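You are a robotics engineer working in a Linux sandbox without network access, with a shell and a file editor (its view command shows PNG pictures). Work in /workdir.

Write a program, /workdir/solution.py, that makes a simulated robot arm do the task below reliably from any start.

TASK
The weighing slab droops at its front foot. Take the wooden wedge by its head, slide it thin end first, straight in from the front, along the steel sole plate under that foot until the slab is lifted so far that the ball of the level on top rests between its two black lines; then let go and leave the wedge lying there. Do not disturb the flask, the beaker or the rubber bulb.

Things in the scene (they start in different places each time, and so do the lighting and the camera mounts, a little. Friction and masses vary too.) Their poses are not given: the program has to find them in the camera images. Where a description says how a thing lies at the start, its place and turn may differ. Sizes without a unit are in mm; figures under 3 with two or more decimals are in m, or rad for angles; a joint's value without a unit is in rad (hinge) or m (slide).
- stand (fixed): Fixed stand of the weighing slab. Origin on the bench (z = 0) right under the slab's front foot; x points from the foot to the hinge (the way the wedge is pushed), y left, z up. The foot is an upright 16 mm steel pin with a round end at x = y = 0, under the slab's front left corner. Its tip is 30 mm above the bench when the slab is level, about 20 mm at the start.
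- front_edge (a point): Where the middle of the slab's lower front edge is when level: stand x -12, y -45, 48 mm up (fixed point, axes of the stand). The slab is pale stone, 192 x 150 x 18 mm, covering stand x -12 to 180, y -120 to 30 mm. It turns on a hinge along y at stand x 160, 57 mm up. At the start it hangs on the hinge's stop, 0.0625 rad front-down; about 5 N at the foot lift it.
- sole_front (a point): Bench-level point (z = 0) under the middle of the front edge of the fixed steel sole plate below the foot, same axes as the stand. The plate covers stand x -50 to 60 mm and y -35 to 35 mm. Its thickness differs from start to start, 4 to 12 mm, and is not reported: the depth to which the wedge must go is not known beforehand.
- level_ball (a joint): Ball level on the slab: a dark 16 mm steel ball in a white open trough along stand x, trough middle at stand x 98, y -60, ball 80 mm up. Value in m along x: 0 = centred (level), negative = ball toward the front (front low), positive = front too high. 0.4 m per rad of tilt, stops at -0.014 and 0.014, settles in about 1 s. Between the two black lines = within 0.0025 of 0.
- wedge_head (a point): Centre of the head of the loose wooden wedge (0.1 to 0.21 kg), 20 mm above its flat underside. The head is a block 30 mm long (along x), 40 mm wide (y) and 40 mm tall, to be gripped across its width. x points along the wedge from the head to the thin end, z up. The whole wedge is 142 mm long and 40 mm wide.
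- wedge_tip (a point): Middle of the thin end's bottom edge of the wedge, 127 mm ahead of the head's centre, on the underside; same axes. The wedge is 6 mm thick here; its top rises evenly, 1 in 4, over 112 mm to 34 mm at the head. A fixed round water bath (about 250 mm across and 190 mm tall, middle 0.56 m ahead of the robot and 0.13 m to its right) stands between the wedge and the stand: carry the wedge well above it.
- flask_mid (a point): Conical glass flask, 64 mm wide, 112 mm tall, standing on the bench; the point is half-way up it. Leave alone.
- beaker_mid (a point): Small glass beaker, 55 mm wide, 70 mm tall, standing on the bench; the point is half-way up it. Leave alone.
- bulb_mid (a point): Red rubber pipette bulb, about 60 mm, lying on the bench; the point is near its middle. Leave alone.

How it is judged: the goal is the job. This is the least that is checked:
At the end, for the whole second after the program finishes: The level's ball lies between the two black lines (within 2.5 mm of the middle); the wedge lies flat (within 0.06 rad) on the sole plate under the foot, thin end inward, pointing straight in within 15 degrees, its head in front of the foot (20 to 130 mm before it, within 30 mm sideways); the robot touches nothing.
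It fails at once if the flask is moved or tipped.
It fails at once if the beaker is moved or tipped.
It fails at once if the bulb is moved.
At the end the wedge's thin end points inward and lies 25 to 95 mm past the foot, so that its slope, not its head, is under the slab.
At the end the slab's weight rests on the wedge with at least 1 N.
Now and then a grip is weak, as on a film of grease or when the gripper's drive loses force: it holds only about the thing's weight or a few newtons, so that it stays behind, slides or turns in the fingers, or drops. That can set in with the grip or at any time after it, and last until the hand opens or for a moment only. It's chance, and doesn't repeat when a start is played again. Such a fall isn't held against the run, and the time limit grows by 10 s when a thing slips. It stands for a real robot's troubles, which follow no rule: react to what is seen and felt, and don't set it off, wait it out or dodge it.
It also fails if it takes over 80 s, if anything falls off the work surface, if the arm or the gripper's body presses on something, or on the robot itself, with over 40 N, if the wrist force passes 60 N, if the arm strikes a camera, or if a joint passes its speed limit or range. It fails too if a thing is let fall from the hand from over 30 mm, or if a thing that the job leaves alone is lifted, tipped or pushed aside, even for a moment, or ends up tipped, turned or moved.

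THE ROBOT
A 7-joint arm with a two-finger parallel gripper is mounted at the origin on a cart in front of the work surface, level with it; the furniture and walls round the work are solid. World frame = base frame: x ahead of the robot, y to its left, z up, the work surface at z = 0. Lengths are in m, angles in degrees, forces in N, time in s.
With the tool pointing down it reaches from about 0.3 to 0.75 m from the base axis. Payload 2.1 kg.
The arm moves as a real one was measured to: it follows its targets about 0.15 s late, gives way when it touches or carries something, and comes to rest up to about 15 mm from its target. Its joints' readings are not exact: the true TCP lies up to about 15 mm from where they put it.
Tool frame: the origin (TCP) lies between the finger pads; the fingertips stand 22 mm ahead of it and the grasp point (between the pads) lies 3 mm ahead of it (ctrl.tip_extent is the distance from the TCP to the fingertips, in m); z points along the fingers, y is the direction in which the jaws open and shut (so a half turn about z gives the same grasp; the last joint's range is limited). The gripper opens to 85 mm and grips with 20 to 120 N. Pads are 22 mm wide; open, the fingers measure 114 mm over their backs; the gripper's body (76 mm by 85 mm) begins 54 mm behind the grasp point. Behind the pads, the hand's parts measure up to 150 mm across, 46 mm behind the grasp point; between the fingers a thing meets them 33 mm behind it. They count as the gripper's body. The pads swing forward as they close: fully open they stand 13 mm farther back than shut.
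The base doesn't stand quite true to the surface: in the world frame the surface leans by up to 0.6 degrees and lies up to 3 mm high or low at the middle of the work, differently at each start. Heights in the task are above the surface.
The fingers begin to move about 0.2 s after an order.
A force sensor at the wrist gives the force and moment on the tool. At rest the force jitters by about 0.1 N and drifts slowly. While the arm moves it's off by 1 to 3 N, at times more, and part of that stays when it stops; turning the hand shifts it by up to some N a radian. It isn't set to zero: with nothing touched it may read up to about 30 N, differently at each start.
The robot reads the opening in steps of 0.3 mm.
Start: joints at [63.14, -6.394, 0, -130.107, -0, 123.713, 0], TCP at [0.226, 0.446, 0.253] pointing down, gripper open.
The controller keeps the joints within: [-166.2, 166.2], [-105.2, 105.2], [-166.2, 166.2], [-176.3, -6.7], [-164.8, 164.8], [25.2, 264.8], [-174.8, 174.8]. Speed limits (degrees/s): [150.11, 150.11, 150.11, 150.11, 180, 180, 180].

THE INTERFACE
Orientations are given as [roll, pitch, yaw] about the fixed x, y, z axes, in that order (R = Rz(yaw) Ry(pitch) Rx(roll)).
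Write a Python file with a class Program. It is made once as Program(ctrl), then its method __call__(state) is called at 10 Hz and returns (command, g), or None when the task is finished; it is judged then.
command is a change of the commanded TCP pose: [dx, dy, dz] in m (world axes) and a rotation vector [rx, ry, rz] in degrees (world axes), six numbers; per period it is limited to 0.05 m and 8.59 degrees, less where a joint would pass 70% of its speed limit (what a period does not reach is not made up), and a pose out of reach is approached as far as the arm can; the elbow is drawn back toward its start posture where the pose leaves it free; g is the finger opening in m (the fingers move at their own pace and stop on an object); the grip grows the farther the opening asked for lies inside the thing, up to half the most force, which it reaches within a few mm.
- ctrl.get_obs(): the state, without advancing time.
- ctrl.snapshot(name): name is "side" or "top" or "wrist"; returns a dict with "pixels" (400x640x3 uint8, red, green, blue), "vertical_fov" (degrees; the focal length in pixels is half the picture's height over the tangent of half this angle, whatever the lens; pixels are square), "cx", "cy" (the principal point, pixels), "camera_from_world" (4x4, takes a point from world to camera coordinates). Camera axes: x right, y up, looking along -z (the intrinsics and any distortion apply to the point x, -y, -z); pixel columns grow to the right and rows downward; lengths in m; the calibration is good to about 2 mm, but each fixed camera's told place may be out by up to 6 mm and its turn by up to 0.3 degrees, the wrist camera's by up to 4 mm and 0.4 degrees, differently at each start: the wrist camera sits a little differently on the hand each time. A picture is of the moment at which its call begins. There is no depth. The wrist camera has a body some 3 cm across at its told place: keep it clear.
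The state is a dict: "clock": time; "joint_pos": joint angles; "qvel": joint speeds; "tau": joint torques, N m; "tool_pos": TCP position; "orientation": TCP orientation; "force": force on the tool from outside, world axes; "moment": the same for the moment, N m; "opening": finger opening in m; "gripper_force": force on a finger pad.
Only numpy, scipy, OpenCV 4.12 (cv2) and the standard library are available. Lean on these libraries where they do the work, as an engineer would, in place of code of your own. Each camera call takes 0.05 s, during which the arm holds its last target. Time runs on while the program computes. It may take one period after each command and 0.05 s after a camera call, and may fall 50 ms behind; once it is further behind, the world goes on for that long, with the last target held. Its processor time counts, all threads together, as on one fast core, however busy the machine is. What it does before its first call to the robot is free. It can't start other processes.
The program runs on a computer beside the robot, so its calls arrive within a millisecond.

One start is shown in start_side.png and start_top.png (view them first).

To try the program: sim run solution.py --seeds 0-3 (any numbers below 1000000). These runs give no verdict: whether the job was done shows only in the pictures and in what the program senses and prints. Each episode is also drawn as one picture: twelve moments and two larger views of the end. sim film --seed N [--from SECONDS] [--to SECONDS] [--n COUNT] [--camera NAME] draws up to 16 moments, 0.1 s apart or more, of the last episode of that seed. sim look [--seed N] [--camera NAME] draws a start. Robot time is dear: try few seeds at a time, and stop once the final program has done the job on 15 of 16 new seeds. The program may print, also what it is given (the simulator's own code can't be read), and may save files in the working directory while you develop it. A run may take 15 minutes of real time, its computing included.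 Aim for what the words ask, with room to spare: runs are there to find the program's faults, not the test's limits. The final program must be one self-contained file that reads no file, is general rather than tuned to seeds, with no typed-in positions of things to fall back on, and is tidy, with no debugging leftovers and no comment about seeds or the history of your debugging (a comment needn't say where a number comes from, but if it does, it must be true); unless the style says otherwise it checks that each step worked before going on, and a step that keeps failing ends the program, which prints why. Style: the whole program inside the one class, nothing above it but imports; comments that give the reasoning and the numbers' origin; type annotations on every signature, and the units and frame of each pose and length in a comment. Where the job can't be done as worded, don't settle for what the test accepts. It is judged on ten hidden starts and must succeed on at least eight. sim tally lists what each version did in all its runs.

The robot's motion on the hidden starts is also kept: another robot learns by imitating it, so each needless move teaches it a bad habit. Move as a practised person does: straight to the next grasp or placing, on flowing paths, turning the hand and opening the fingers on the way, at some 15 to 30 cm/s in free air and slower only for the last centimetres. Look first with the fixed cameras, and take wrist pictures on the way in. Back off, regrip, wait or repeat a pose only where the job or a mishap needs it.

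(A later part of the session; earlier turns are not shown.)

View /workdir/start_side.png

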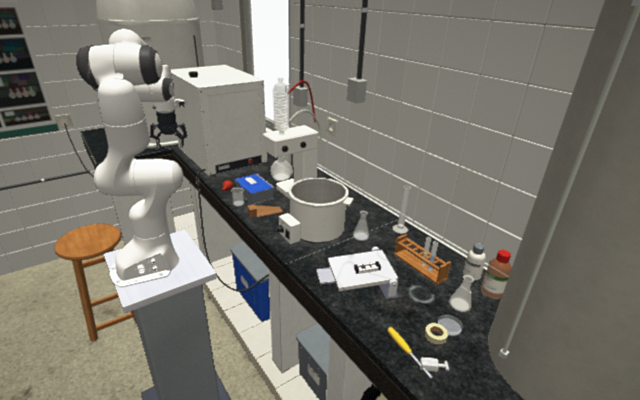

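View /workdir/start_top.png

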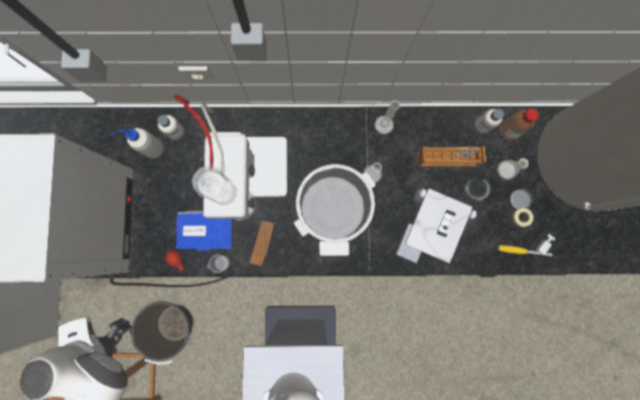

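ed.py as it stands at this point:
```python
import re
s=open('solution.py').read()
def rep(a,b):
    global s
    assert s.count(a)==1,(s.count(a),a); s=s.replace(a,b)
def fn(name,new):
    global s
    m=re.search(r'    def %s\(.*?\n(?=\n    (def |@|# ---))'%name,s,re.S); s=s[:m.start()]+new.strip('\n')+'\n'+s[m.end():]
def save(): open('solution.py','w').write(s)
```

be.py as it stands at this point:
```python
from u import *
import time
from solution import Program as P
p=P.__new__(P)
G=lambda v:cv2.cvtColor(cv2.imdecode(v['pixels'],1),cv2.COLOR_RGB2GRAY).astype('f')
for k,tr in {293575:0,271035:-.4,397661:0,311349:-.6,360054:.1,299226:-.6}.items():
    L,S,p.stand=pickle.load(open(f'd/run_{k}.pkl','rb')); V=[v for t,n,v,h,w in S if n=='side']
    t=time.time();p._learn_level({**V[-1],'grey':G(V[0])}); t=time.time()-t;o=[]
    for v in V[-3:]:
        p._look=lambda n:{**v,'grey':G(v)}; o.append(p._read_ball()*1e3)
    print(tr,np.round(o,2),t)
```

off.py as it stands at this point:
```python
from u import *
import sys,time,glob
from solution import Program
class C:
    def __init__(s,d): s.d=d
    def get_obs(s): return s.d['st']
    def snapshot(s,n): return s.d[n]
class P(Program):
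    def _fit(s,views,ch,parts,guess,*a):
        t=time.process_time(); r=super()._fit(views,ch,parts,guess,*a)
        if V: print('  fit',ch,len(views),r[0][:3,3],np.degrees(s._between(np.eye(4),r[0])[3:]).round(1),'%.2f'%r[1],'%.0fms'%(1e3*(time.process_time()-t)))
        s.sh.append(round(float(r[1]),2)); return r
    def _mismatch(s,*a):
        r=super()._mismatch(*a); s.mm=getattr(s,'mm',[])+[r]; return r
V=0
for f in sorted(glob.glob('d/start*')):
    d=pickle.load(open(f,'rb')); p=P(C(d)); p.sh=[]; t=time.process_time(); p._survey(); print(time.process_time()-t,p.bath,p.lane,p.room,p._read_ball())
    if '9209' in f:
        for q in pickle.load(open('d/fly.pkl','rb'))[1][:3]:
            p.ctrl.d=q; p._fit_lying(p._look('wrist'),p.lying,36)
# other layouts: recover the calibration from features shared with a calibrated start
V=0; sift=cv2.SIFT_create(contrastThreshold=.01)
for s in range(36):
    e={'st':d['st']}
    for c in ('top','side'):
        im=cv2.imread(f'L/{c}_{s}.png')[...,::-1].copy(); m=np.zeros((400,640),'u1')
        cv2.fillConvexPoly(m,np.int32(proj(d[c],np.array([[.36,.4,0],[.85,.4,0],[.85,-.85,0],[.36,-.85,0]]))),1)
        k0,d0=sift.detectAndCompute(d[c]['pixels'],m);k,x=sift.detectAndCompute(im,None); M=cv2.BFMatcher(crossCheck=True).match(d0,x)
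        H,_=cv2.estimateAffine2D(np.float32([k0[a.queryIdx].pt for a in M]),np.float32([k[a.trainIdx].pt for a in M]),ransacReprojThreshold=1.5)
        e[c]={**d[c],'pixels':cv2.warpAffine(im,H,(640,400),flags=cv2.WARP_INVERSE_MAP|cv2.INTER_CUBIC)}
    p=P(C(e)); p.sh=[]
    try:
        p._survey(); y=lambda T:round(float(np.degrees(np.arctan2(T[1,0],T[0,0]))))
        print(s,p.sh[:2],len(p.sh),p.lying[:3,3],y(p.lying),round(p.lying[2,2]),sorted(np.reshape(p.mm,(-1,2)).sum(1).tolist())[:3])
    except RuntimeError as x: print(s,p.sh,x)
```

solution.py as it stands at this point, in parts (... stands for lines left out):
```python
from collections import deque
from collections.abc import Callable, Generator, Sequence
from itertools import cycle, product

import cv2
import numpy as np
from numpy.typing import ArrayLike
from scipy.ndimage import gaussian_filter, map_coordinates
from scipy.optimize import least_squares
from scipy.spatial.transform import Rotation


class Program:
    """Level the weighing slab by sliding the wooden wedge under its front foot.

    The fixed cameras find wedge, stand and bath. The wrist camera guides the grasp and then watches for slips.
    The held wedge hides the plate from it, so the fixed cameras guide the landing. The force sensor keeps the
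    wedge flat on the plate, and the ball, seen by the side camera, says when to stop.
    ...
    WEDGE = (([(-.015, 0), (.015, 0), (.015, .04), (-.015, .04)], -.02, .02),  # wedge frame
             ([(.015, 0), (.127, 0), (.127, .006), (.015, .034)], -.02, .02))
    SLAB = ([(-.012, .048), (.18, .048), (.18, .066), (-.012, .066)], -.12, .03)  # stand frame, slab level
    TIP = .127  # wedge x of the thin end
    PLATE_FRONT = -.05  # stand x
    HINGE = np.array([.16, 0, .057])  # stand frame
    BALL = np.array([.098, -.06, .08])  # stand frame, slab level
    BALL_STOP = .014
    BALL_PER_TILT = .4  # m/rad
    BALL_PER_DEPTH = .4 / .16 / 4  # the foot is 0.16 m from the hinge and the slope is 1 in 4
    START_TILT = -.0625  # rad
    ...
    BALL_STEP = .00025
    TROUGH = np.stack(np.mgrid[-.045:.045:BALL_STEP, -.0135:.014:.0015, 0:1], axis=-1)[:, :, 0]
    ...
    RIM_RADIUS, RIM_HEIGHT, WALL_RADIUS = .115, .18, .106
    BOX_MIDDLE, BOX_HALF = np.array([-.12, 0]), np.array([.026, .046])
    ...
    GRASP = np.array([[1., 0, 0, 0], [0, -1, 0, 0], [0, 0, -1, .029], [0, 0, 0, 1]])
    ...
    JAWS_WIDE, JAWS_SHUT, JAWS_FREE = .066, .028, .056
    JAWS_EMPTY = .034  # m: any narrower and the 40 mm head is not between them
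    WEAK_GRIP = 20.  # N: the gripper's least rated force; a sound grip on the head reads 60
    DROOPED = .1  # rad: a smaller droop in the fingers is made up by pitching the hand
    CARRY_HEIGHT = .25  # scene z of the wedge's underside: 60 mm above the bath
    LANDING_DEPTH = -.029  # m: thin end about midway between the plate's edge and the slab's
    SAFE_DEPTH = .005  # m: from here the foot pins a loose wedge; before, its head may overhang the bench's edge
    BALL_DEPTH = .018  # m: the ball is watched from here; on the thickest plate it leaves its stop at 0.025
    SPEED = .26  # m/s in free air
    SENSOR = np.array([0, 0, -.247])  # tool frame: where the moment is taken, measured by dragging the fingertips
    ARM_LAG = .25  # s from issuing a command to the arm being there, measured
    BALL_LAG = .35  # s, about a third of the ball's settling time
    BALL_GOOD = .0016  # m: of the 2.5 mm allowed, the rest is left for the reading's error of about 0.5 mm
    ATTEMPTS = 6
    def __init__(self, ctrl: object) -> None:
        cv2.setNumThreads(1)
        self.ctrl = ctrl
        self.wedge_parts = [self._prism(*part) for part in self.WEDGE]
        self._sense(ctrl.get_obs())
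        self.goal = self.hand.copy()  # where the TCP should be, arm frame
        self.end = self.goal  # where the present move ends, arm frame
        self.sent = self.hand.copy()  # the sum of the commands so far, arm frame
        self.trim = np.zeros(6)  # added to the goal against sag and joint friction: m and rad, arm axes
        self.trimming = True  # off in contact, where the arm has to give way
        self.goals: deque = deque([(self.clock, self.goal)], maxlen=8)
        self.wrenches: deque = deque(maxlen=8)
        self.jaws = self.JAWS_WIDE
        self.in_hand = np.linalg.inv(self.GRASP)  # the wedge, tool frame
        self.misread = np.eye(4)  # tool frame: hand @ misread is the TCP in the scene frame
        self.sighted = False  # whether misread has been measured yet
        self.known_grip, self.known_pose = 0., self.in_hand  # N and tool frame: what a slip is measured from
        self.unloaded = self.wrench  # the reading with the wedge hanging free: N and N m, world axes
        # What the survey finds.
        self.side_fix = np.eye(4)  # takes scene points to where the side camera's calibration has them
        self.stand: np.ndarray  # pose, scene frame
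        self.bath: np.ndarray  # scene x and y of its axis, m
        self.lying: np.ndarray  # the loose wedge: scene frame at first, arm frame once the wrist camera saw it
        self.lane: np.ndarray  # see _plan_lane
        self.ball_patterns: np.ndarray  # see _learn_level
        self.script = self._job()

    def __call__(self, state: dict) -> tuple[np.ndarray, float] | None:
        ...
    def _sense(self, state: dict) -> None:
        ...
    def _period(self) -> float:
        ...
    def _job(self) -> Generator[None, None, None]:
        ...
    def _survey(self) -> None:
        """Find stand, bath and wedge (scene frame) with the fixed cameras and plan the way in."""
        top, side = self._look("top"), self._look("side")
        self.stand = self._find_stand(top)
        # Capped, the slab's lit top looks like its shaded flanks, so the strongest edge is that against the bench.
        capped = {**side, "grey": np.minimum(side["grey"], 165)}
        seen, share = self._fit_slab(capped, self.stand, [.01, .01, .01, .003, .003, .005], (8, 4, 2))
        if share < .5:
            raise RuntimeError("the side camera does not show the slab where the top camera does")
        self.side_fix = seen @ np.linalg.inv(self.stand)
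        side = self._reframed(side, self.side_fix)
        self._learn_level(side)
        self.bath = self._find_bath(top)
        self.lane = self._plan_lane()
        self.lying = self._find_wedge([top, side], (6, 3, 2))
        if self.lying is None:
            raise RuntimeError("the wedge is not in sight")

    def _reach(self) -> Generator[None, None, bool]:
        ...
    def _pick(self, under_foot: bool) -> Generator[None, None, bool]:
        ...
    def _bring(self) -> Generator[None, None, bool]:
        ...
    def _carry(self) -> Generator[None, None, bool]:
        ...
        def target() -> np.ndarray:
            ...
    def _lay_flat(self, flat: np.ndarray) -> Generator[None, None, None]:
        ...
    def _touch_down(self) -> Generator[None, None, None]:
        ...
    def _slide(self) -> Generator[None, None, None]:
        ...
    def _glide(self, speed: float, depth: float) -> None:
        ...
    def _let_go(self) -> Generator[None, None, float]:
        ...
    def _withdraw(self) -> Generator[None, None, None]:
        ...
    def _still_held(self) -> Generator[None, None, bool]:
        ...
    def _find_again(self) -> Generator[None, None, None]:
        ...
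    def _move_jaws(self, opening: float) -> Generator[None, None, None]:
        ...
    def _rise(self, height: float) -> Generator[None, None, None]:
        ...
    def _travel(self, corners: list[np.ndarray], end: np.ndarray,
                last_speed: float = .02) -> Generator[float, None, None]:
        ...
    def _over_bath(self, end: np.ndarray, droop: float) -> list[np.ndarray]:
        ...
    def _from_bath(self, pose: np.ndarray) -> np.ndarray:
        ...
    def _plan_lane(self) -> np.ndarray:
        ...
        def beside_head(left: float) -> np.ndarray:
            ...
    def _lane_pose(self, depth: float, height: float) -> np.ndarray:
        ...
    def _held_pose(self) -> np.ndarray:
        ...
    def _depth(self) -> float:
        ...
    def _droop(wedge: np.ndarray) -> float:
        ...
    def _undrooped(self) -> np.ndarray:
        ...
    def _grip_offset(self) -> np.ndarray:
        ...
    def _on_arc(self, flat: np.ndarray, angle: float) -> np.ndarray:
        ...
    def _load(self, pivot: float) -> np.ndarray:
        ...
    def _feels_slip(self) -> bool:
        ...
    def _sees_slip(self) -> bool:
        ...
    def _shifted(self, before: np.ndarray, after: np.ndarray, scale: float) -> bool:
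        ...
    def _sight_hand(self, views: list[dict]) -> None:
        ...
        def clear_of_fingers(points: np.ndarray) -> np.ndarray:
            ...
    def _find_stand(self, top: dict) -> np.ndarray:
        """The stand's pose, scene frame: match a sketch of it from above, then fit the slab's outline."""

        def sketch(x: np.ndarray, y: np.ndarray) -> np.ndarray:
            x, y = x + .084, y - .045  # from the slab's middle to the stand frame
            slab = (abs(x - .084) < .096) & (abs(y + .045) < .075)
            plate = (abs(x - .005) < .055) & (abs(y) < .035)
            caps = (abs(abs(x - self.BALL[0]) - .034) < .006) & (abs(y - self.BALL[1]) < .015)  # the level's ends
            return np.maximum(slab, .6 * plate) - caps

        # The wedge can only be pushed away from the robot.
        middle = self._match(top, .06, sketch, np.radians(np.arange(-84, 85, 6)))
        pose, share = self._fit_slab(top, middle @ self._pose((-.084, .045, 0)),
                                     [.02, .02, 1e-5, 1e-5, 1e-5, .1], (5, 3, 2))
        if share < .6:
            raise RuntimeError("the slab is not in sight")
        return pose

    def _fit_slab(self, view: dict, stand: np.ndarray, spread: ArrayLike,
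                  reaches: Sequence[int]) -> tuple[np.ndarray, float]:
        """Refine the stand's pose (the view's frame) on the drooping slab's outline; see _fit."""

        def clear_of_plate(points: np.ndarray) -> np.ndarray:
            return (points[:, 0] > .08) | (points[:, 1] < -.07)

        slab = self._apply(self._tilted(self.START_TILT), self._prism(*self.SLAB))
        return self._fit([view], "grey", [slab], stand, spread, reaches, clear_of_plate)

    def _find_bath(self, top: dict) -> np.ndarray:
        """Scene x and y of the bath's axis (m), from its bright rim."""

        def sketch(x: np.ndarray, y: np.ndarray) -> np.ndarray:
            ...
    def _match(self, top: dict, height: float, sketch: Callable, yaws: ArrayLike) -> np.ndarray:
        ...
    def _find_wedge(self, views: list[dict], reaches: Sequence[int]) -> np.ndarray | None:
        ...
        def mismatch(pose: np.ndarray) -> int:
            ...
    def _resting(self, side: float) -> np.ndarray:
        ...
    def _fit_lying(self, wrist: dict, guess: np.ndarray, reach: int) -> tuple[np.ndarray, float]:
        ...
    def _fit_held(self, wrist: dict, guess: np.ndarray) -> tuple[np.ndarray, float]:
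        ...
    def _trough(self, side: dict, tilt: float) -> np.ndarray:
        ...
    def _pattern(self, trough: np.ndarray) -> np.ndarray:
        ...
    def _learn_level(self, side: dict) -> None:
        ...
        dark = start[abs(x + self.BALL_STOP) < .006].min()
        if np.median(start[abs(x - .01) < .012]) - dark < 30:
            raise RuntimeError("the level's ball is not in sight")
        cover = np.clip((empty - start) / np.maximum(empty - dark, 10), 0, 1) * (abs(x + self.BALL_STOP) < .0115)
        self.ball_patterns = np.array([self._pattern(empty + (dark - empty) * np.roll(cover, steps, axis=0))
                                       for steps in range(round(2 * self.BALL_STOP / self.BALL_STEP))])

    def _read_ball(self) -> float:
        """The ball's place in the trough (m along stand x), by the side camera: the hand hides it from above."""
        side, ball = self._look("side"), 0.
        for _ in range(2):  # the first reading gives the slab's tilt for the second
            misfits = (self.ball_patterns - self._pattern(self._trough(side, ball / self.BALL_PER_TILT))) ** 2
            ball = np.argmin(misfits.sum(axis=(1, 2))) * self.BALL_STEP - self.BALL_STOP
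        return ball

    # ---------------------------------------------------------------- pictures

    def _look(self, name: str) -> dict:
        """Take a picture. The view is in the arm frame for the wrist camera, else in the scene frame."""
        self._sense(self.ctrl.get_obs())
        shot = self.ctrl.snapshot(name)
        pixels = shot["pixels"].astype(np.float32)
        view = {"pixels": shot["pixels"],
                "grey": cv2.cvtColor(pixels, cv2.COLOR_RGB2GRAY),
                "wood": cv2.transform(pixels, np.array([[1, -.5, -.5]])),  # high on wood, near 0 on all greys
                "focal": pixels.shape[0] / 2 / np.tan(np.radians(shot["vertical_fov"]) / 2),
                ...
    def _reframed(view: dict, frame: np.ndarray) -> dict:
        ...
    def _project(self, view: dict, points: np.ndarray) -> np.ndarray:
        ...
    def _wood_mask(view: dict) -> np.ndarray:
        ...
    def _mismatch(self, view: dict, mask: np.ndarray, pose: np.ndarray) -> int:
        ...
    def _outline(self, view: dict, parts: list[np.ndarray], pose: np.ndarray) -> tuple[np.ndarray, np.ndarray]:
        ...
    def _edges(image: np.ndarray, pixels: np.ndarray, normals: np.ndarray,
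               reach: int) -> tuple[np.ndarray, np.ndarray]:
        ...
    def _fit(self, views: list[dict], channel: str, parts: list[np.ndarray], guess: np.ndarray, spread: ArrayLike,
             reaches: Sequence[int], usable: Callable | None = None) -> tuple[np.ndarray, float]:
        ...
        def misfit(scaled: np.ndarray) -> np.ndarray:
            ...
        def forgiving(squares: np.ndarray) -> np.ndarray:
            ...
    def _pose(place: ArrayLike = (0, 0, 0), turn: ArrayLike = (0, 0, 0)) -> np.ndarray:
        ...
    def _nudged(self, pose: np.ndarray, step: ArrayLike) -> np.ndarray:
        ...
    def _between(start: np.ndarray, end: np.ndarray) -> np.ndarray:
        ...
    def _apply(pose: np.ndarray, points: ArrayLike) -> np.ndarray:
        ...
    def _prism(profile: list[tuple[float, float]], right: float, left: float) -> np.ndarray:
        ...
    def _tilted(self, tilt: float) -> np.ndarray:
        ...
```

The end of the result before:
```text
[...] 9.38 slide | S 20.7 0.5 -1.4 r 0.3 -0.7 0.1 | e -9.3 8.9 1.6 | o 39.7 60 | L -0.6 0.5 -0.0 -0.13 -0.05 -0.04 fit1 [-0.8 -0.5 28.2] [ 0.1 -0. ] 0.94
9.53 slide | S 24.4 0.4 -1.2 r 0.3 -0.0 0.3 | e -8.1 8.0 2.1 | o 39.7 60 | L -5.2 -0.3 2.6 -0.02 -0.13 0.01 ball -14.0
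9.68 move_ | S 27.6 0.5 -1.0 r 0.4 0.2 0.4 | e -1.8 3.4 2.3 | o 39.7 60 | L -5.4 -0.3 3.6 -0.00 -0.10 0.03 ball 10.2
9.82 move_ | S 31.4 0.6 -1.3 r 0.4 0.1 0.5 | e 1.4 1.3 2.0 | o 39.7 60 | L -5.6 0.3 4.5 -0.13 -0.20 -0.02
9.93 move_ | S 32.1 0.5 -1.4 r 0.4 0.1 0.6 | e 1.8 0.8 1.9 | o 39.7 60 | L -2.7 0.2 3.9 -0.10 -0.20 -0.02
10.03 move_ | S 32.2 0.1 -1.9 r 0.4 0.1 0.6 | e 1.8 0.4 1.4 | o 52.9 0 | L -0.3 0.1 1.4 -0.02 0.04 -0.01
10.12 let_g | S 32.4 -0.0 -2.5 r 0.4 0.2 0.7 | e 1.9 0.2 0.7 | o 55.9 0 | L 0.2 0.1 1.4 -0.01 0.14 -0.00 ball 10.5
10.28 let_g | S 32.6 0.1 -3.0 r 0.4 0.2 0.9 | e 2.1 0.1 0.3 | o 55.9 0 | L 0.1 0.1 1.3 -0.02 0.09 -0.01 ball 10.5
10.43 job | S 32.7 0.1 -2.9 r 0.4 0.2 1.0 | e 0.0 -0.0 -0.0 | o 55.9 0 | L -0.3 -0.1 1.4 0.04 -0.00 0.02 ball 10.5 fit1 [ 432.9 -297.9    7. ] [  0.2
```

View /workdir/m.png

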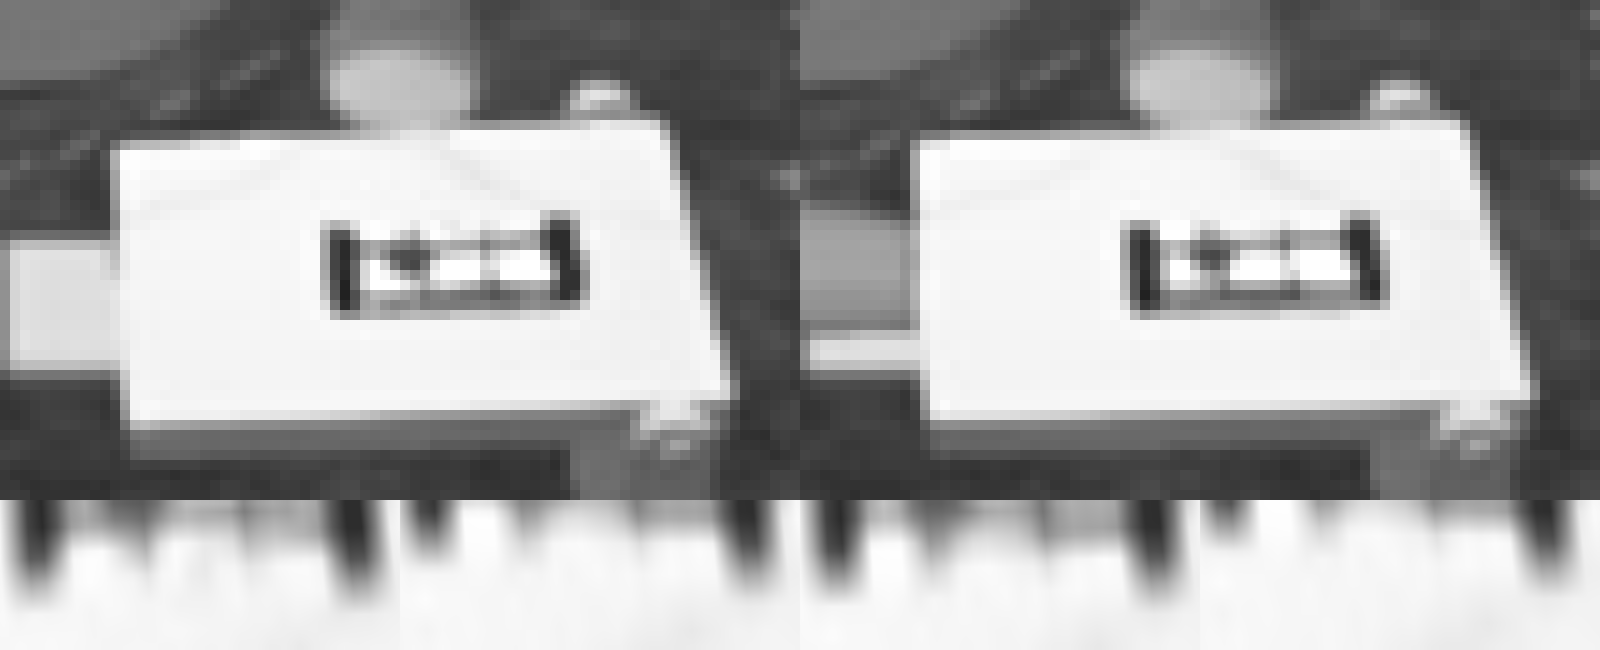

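```bash
cd /workdir; for s in $(seq 36 95) 1003; do f=$(sim look --seed $s --camera side | awk '{print $2}'); mv $f L/side_$s.png; done; mv $(sim look --seed 1003 --camera top | awk '{print $2}') L/top_1003.png
python - <<'E'
from ed import *
rep('''        # Capped, the slab's lit top looks like its shaded flanks, so the strongest edge is that against the bench.
        capped = {**side, "grey": np.minimum(side["grey"], 165)}
        seen, share = self._fit_slab(capped, self.stand, [.01, .01, .01, .003, .003, .005], (8, 4, 2))
        if share < .5:
            raise RuntimeError("the side camera does not show the slab where the top camera does")
        self.side_fix = seen @ np.linalg.inv(self.stand)
''','''        self.side_fix = self._register(side)
''')
fn('_fit_slab','''
    def _register(self, side: dict) -> np.ndarray:
        """The motion (4x4, m) that takes the slab from the scene frame to where this side view shows it."""

        def on_top_face(points: np.ndarray) -> np.ndarray:
            # With the lighting the flanks look like the top or like the bench, so their edges cannot be trusted.
            return self._apply(self._tilted(-self.START_TILT), points)[:, 2] > .0655

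        seen, share = self._fit([side], "grey", [self.slab], self.stand, [.005, .005, .005, .0005, .0005, .002],
                                (8, 4, 2), on_top_face)
        if share < .5:
            raise RuntimeError("the side camera does not show the slab where the top camera does")
        return seen @ np.linalg.inv(self.stand)
''')
rep('''        # The wedge can only be pushed''','''        def clear_of_plate(points: np.ndarray) -> np.ndarray:
            return (points[:, 0] > .08) | (points[:, 1] < -.07)

        # The wedge can only be pushed''')
rep('''self._fit_slab(top, middle @ self._pose((-.084, .045, 0)),
                                     [.02, .02, 1e-5, 1e-5, 1e-5, .1], (5, 3, 2))''','''self._fit([top], "grey", [self.slab], middle @ self._pose((-.084, .045, 0)),
                                [.02, .02, 1e-5, 1e-5, 1e-5, .1], (5, 3, 2), clear_of_plate)''')
rep('''for part in self.WEDGE]
''','''for part in self.WEDGE]  # corners, wedge frame
        self.slab = self._apply(self._tilted(self.START_TILT), self._prism(*self.SLAB))  # drooping, stand frame
''')
fn('_read_ball','''
    def _read_ball(self) -> float:
        """The ball's place in the trough (m along stand x), by the side camera: the hand hides it from above."""
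        side = self._look("side")

        def best(tilts: Sequence[float]) -> float:
            misfits = [((self.ball_patterns - self._pattern(self._trough(side, tilt))) ** 2).sum(axis=(1, 2))
                       for tilt in tilts]
            return np.argmin(np.min(misfits, axis=0)) * self.BALL_STEP - self.BALL_STOP

        # Once the ball is off its stop, a rough reading gives the slab's tilt (rad) for a fine one.
        ball = best([-.05, -.025, 0])
        return best([ball / self.BALL_PER_TILT]) if ball > .001 - self.BALL_STOP else ball
''')
save()
o=open('off.py').read()
o=o.replace("p.lane,p.room,","p.lane,").replace("for s in range(36):","Z=[]\nfor s in [*range(96),1003]:")
a=o.index("        print(s,p.sh[:2]"); b=o.index("    except")
o=o[:a]+'''        from scipy.ndimage import gaussian_filter
        t=gaussian_filter(p._trough(p._look('side'),-.0625),(10,2)); t[abs(p.TROUGH[...,0]+.014)>.008]=999; i=np.unravel_index(t.argmin(),t.shape)
        m=sorted(np.reshape(p.mm,(-1,2)).sum(1).tolist())+[99999]
        Z.append([s,*p.sh[:2],max(p.sh[2:]),p.lying[2,3]*1e3,y(p.lying),p.lying[2,2],*p.TROUGH[i][:2]*1e3,p._read_ball()*1e3,min(m[1]-m[0],999),*p.bath,y(p.stand),*p.lane*[1e3,57.3,57.3]])
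'''+o[b:]+"Z=np.array(Z);print(np.percentile(Z,[0,3,50,97,100],axis=0).round(2));print(Z[-1]);print((Z[:,-1]>.5).mean(),(Z[:,-1]>10).mean(),Z[Z[:,-2]>11.5][:,[0,-2,-1]])\n"
open('off.py','w').write(o)
E
OMP_NUM_THREADS=1 python off.py; sed -i 's/360054:.1,/360054:.1,403413:.6,307559:-.2,358264:.4,422378:-.2,345529:-1.2,/' be.py; python be.py
```

```text
0.25828467200000005 [ 0.596 -0.128] [-0.01   0.192  0.192] -0.014
0.29821460999999994 [ 0.588 -0.124] [-0.01  0.    0.  ] -0.014
0.21634734999999994 [ 0.596 -0.132] [0. 0. 0.] -0.014
[[   0.      0.93    0.91    0.81   -4.05  -26.      1.    -16.5    -3.    -14.     87.      0.59   -0.14  -45.    -10.      0.      0.  ]
 [   2.88    0.96    0.93    0.83    0.27  -24.12    1.    -15.5    -1.5   -14.     93.52    0.59   -0.13  -45.    -10.      0.      0.  ]
 [  48.      1.      1.      0.95    4.32   -2.      1.    -14.25    0.    -14.    126.      0.6    -0.13  -35.      0.      0.      0.  ]
 [  93.12    1.      1.      1.      8.34   24.      1.    -13.25    1.5   -14.    161.      0.6    -0.13  -23.      0.     11.     11.  ]
 [1003.      1.      1.      1.     10.39   24.      1.    -12.5     1.5   -14.    165.      0.6    -0.12  -23.      0.     15.     11.  ]]
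[1003.        1.        1.        0.9       3.1748    6.        1.      -14.25      0.      -14.      123.        0.6      -0.132   -37.        0.        0.
    0.    ]
0.15463917525773196 0.061855670103092786 [[21.     15.0011 11.0008]]
0 [0.25 0.25 0.  ] 0.02852463722229004
-0.4 [0. 0. 0.] 0.025124073028564453
0 [0.   0.   0.25] 0.020954370498657227
-0.6 [-0.25 -0.25 -0.5 ] 0.021036386489868164
0.1 [0.25 0.25 0.25] 0.02178812026977539
0.6 [1.5 1.5 0.5] 0.02700638771057129
-0.2 [-1.25 -1.   -1.  ] 0.027223825454711914
0.4 [ 0.   -0.25 -0.25] 0.031235456466674805
-0.2 [1.   0.75 0.  ] 0.02728891372680664
-1.2 [-1.5  -1.25 -1.5 ] 0.020511388778686523
-0.6 [-0.25 -0.25 -0.25] 0.0258331298828125
```

```bash
cd /workdir; sim run solution.py --seeds 1003 | grep -v drawn; sim run solution.py --seeds 2000-2015 | grep -v "drawn\|printed" | sed 's/(forces.*limit)//'
```

```text
seed 1003: ran (14.5 s, 0.1 s of it while the program computed)
  peaks (forces smoothed over 0.04 s; joint_speed as a share of its limit): {'wrist_N': 8.43, 'joint_speed': 0.36}
  printed:
    Done: the ball rests +0.3 mm from the middle.
1 run
seed 2000: ran (14.42 s, 0.53 s of it while the program computed)
  peaks : {'wrist_N': 9.14, 'joint_speed': 0.37}
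    Done: the ball rests +0.5 mm from the middle.
seed 2001: ran (15.14 s, 0.39 s of it while the program computed)
  peaks : {'wrist_N': 7.02, 'joint_speed': 0.37}
    Done: the ball rests +0.3 mm from the middle.
seed 2002: ran (15.52 s, 0.42 s of it while the program computed)
  peaks : {'wrist_N': 7.26, 'joint_speed': 0.35}
    Done: the ball rests +0.0 mm from the middle.
seed 2003: ran (16.37 s, 0.47 s of it while the program computed)
  peaks : {'wrist_N': 8.31, 'joint_speed': 0.35}
    Done: the ball rests +1.2 mm from the middle.
seed 2004: ran (17.67 s, 0.33 s of it while the program computed)
  peaks : {'wrist_N': 9.26, 'joint_speed': 0.38}
    Done: the ball rests +1.0 mm from the middle.
seed 2005: ran (17.39 s, 0.49 s of it while the program computed)
  peaks : {'wrist_N': 10.36, 'joint_speed': 0.35}
    The wedge slipped in the fingers.
    Done: the ball rests +0.5 mm from the middle.
seed 2006: ran (15.72 s, 0.17 s of it while the program computed)
  peaks : {'wrist_N': 7.33, 'joint_speed': 0.36}
    Done: the ball rests +0.3 mm from the middle.
seed 2007: ran (14.62 s, 0.28 s of it while the program computed)
  peaks : {'wrist_N': 9.28, 'joint_speed': 0.37}
    Done: the ball rests +0.0 mm from the middle.
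seed 2008: ran (14.51 s, 0.16 s of it while the program computed)
  peaks : {'wrist_N': 8.52, 'joint_speed': 0.35}
    Done: the ball rests +0.5 mm from the middle.
seed 2009: ran (13.82 s, 0.17 s of it while the program computed)
  peaks : {'wrist_N': 9.0, 'joint_speed': 0.38}
    Done: the ball rests -0.3 mm from the middle.
seed 2010: ran (14.34 s, 0.09 s of it while the program computed)
  peaks : {'wrist_N': 8.59, 'joint_speed': 0.36}
    Done: the ball rests +0.3 mm from the middle.
seed 2011: ran (15.25 s, 0.5 s of it while the program computed)
  peaks : {'wrist_N': 8.29, 'joint_speed': 0.37}
    Done: the ball rests -0.8 mm from the middle.
seed 2012: ran (15.3 s, 0.4 s of it while the program computed)
  peaks : {'wrist_N': 8.76, 'joint_speed': 0.36}
    Done: the ball rests +1.2 mm from the middle.
seed 2013: ran (14.77 s, 0.53 s of it while the program computed)
  peaks : {'wrist_N': 9.51, 'joint_speed': 0.35}
    Done: the ball rests +0.8 mm from the middle.
seed 2014: ran (15.84 s, 0.54 s of it while the program computed)
  peaks : {'wrist_N': 8.02, 'joint_speed': 0.36}
    Done: the ball rests +0.8 mm from the middle.
seed 2015: ran (14.56 s, 0.11 s of it while the program computed)
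  peaks : {'wrist_N': 8.53, 'joint_speed': 0.34}
    Done: the ball rests -1.0 mm from the middle.
16 run
```

```bash
cd /workdir; python - <<'E'
import cv2,glob,numpy as np,subprocess
O=[]
for s in range(2000,2016):
    im=cv2.imread(glob.glob(f'pics/film_*_{s}.png')[0]); o=cv2.resize(im[825:1000,700:1100],None,fx=1.6,fy=1.6,interpolation=cv2.INTER_CUBIC)
    cv2.putText(o,str(s),(5,20),0,.7,(0,255,0),2); O.append(o)
O+= [0*o]*2
cv2.imwrite('m.png',np.vstack([np.hstack(O[i:i+3]) for i in range(0,18,3)]))
E
cp $(sim film --seed 2005 --from 3.2 --to 9.2 --n 16 --camera wrist | awk '{print $2}') m1.png; sim tally | tail -5
python - <<'E'
import ast
t=ast.parse(open('/workdir/solution.py').read())
print({type(n).__name__ for n in t.body},[f.name for f in ast.walk(t) if isinstance(f,ast.FunctionDef) and (f.returns is None or any(a.annotation is None and a.arg!='self' for a in f.args.args))])
E
```

View /workdir/m.png

View /workdir/m1.png

```text
version 21, devdroop.py: 1 runs, on seeds 17; peak wrist force 39 N, highest fall 0 mm, largest shift of a thing to be left alone 0 mm
version 22, devdroop.py: 1 runs, on seeds 19; peak wrist force 8 N, highest fall 0 mm, largest shift of a thing to be left alone 0 mm
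version 23, solution.py: 8 runs, on seeds 1000-1007; peak wrist force 9 N, highest fall 0 mm, largest shift of a thing to be left alone 0 mm
version 24, dev.py: 1 runs, on seeds 1003; peak wrist force 8 N, highest fall 0 mm, largest shift of a thing to be left alone 0 mm
version 25, solution.py as it stands: 17 runs, on seeds 1003,2000-2015; peak wrist force 10 N, highest fall 0 mm, largest shift of a thing to be left alone 0 mm
{'ClassDef', 'ImportFrom', 'Import'} []
```

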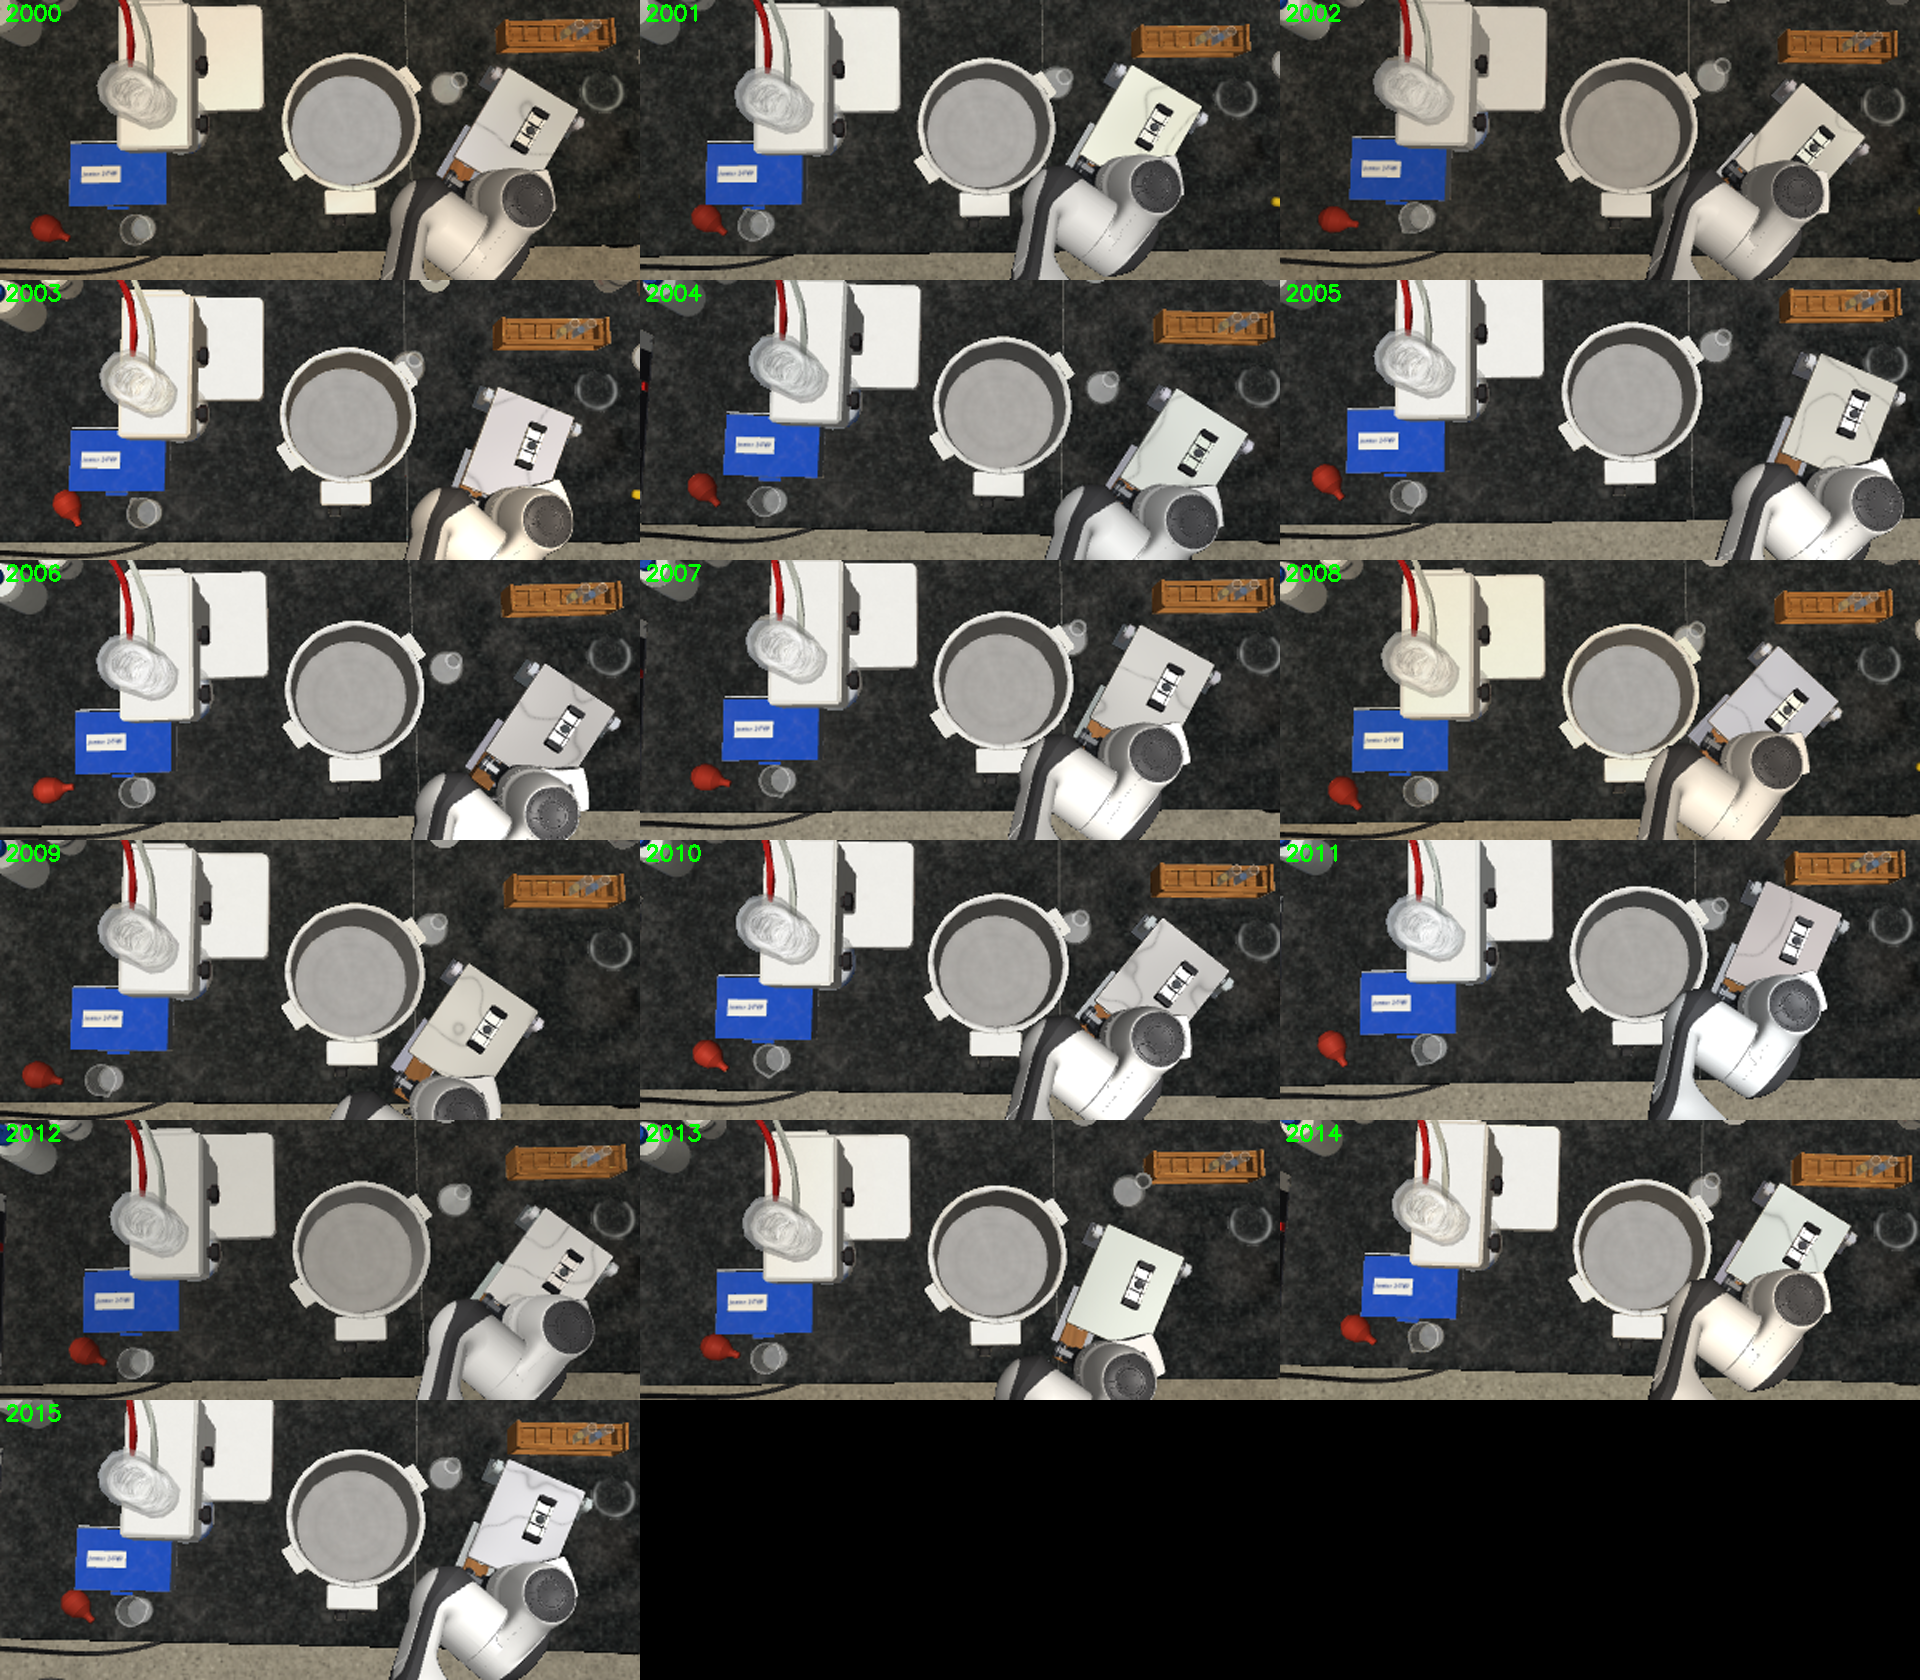

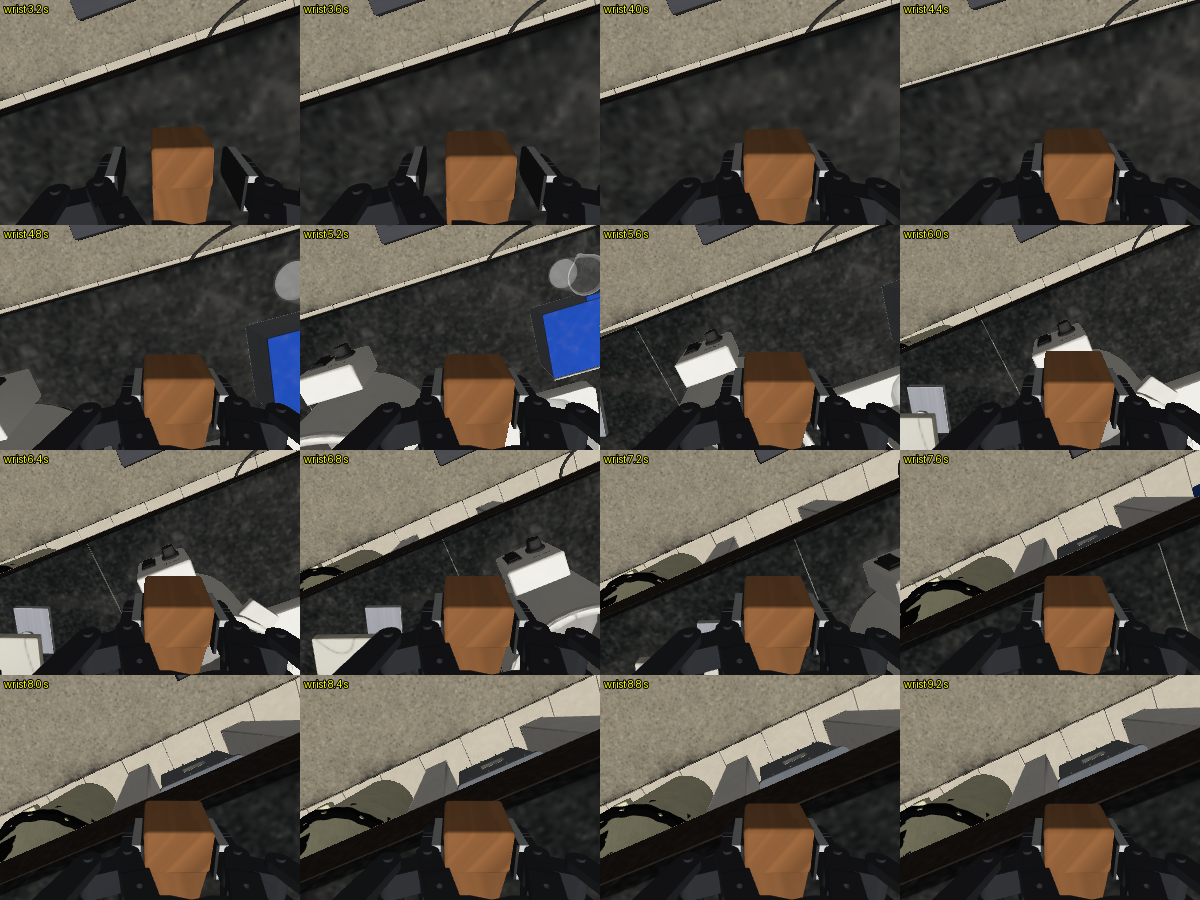

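```bash
cd /workdir && python3 -c "import ast;ast.parse(open('solution.py').read());print('ok')" && wc -l solution.py && sim tally | tail -40
```

```text
ok
883 solution.py
versions 1-13: 23 runs
version 14, devslip.py: 1 runs, on seeds 13; peak wrist force 10 N, highest fall 650 mm, largest shift of a thing to be left alone 0 mm
version 15, devroll.py: 1 runs, on seeds 29; peak wrist force 32 N, highest fall 723 mm, largest shift of a thing to be left alone 947 mm
version 16, devroll.py: 1 runs, on seeds 29; peak wrist force 41 N, highest fall 873 mm, largest shift of a thing to be left alone 963 mm
version 17, devdroop.py: 1 runs, on seeds 16; peak wrist force 9 N, highest fall 0 mm, largest shift of a thing to be left alone 0 mm
version 18, devdroop.py: 1 runs, on seeds 16; peak wrist force 9 N, highest fall 74 mm, largest shift of a thing to be left alone 0 mm
version 19, devdroop.py: 1 runs, on seeds 17; peak wrist force 9 N, highest fall 0 mm, largest shift of a thing to be left alone 0 mm
version 20, devdroop.py: 1 runs, on seeds 17; peak wrist force 60 N, highest fall 0 mm, largest shift of a thing to be left alone 0 mm
version 21, devdroop.py: 1 runs, on seeds 17; peak wrist force 39 N, highest fall 0 mm, largest shift of a thing to be left alone 0 mm
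version 22, devdroop.py: 1 runs, on seeds 19; peak wrist force 8 N, highest fall 0 mm, largest shift of a thing to be left alone 0 mm
version 23, solution.py: 8 runs, on seeds 1000-1007; peak wrist force 9 N, highest fall 0 mm, largest shift of a thing to be left alone 0 mm
version 24, dev.py: 1 runs, on seeds 1003; peak wrist force 8 N, highest fall 0 mm, largest shift of a thing to be left alone 0 mm
version 25, solution.py as it stands: 17 runs, on seeds 1003,2000-2015; peak wrist force 10 N, highest fall 0 mm, largest shift of a thing to be left alone 0 mm
```

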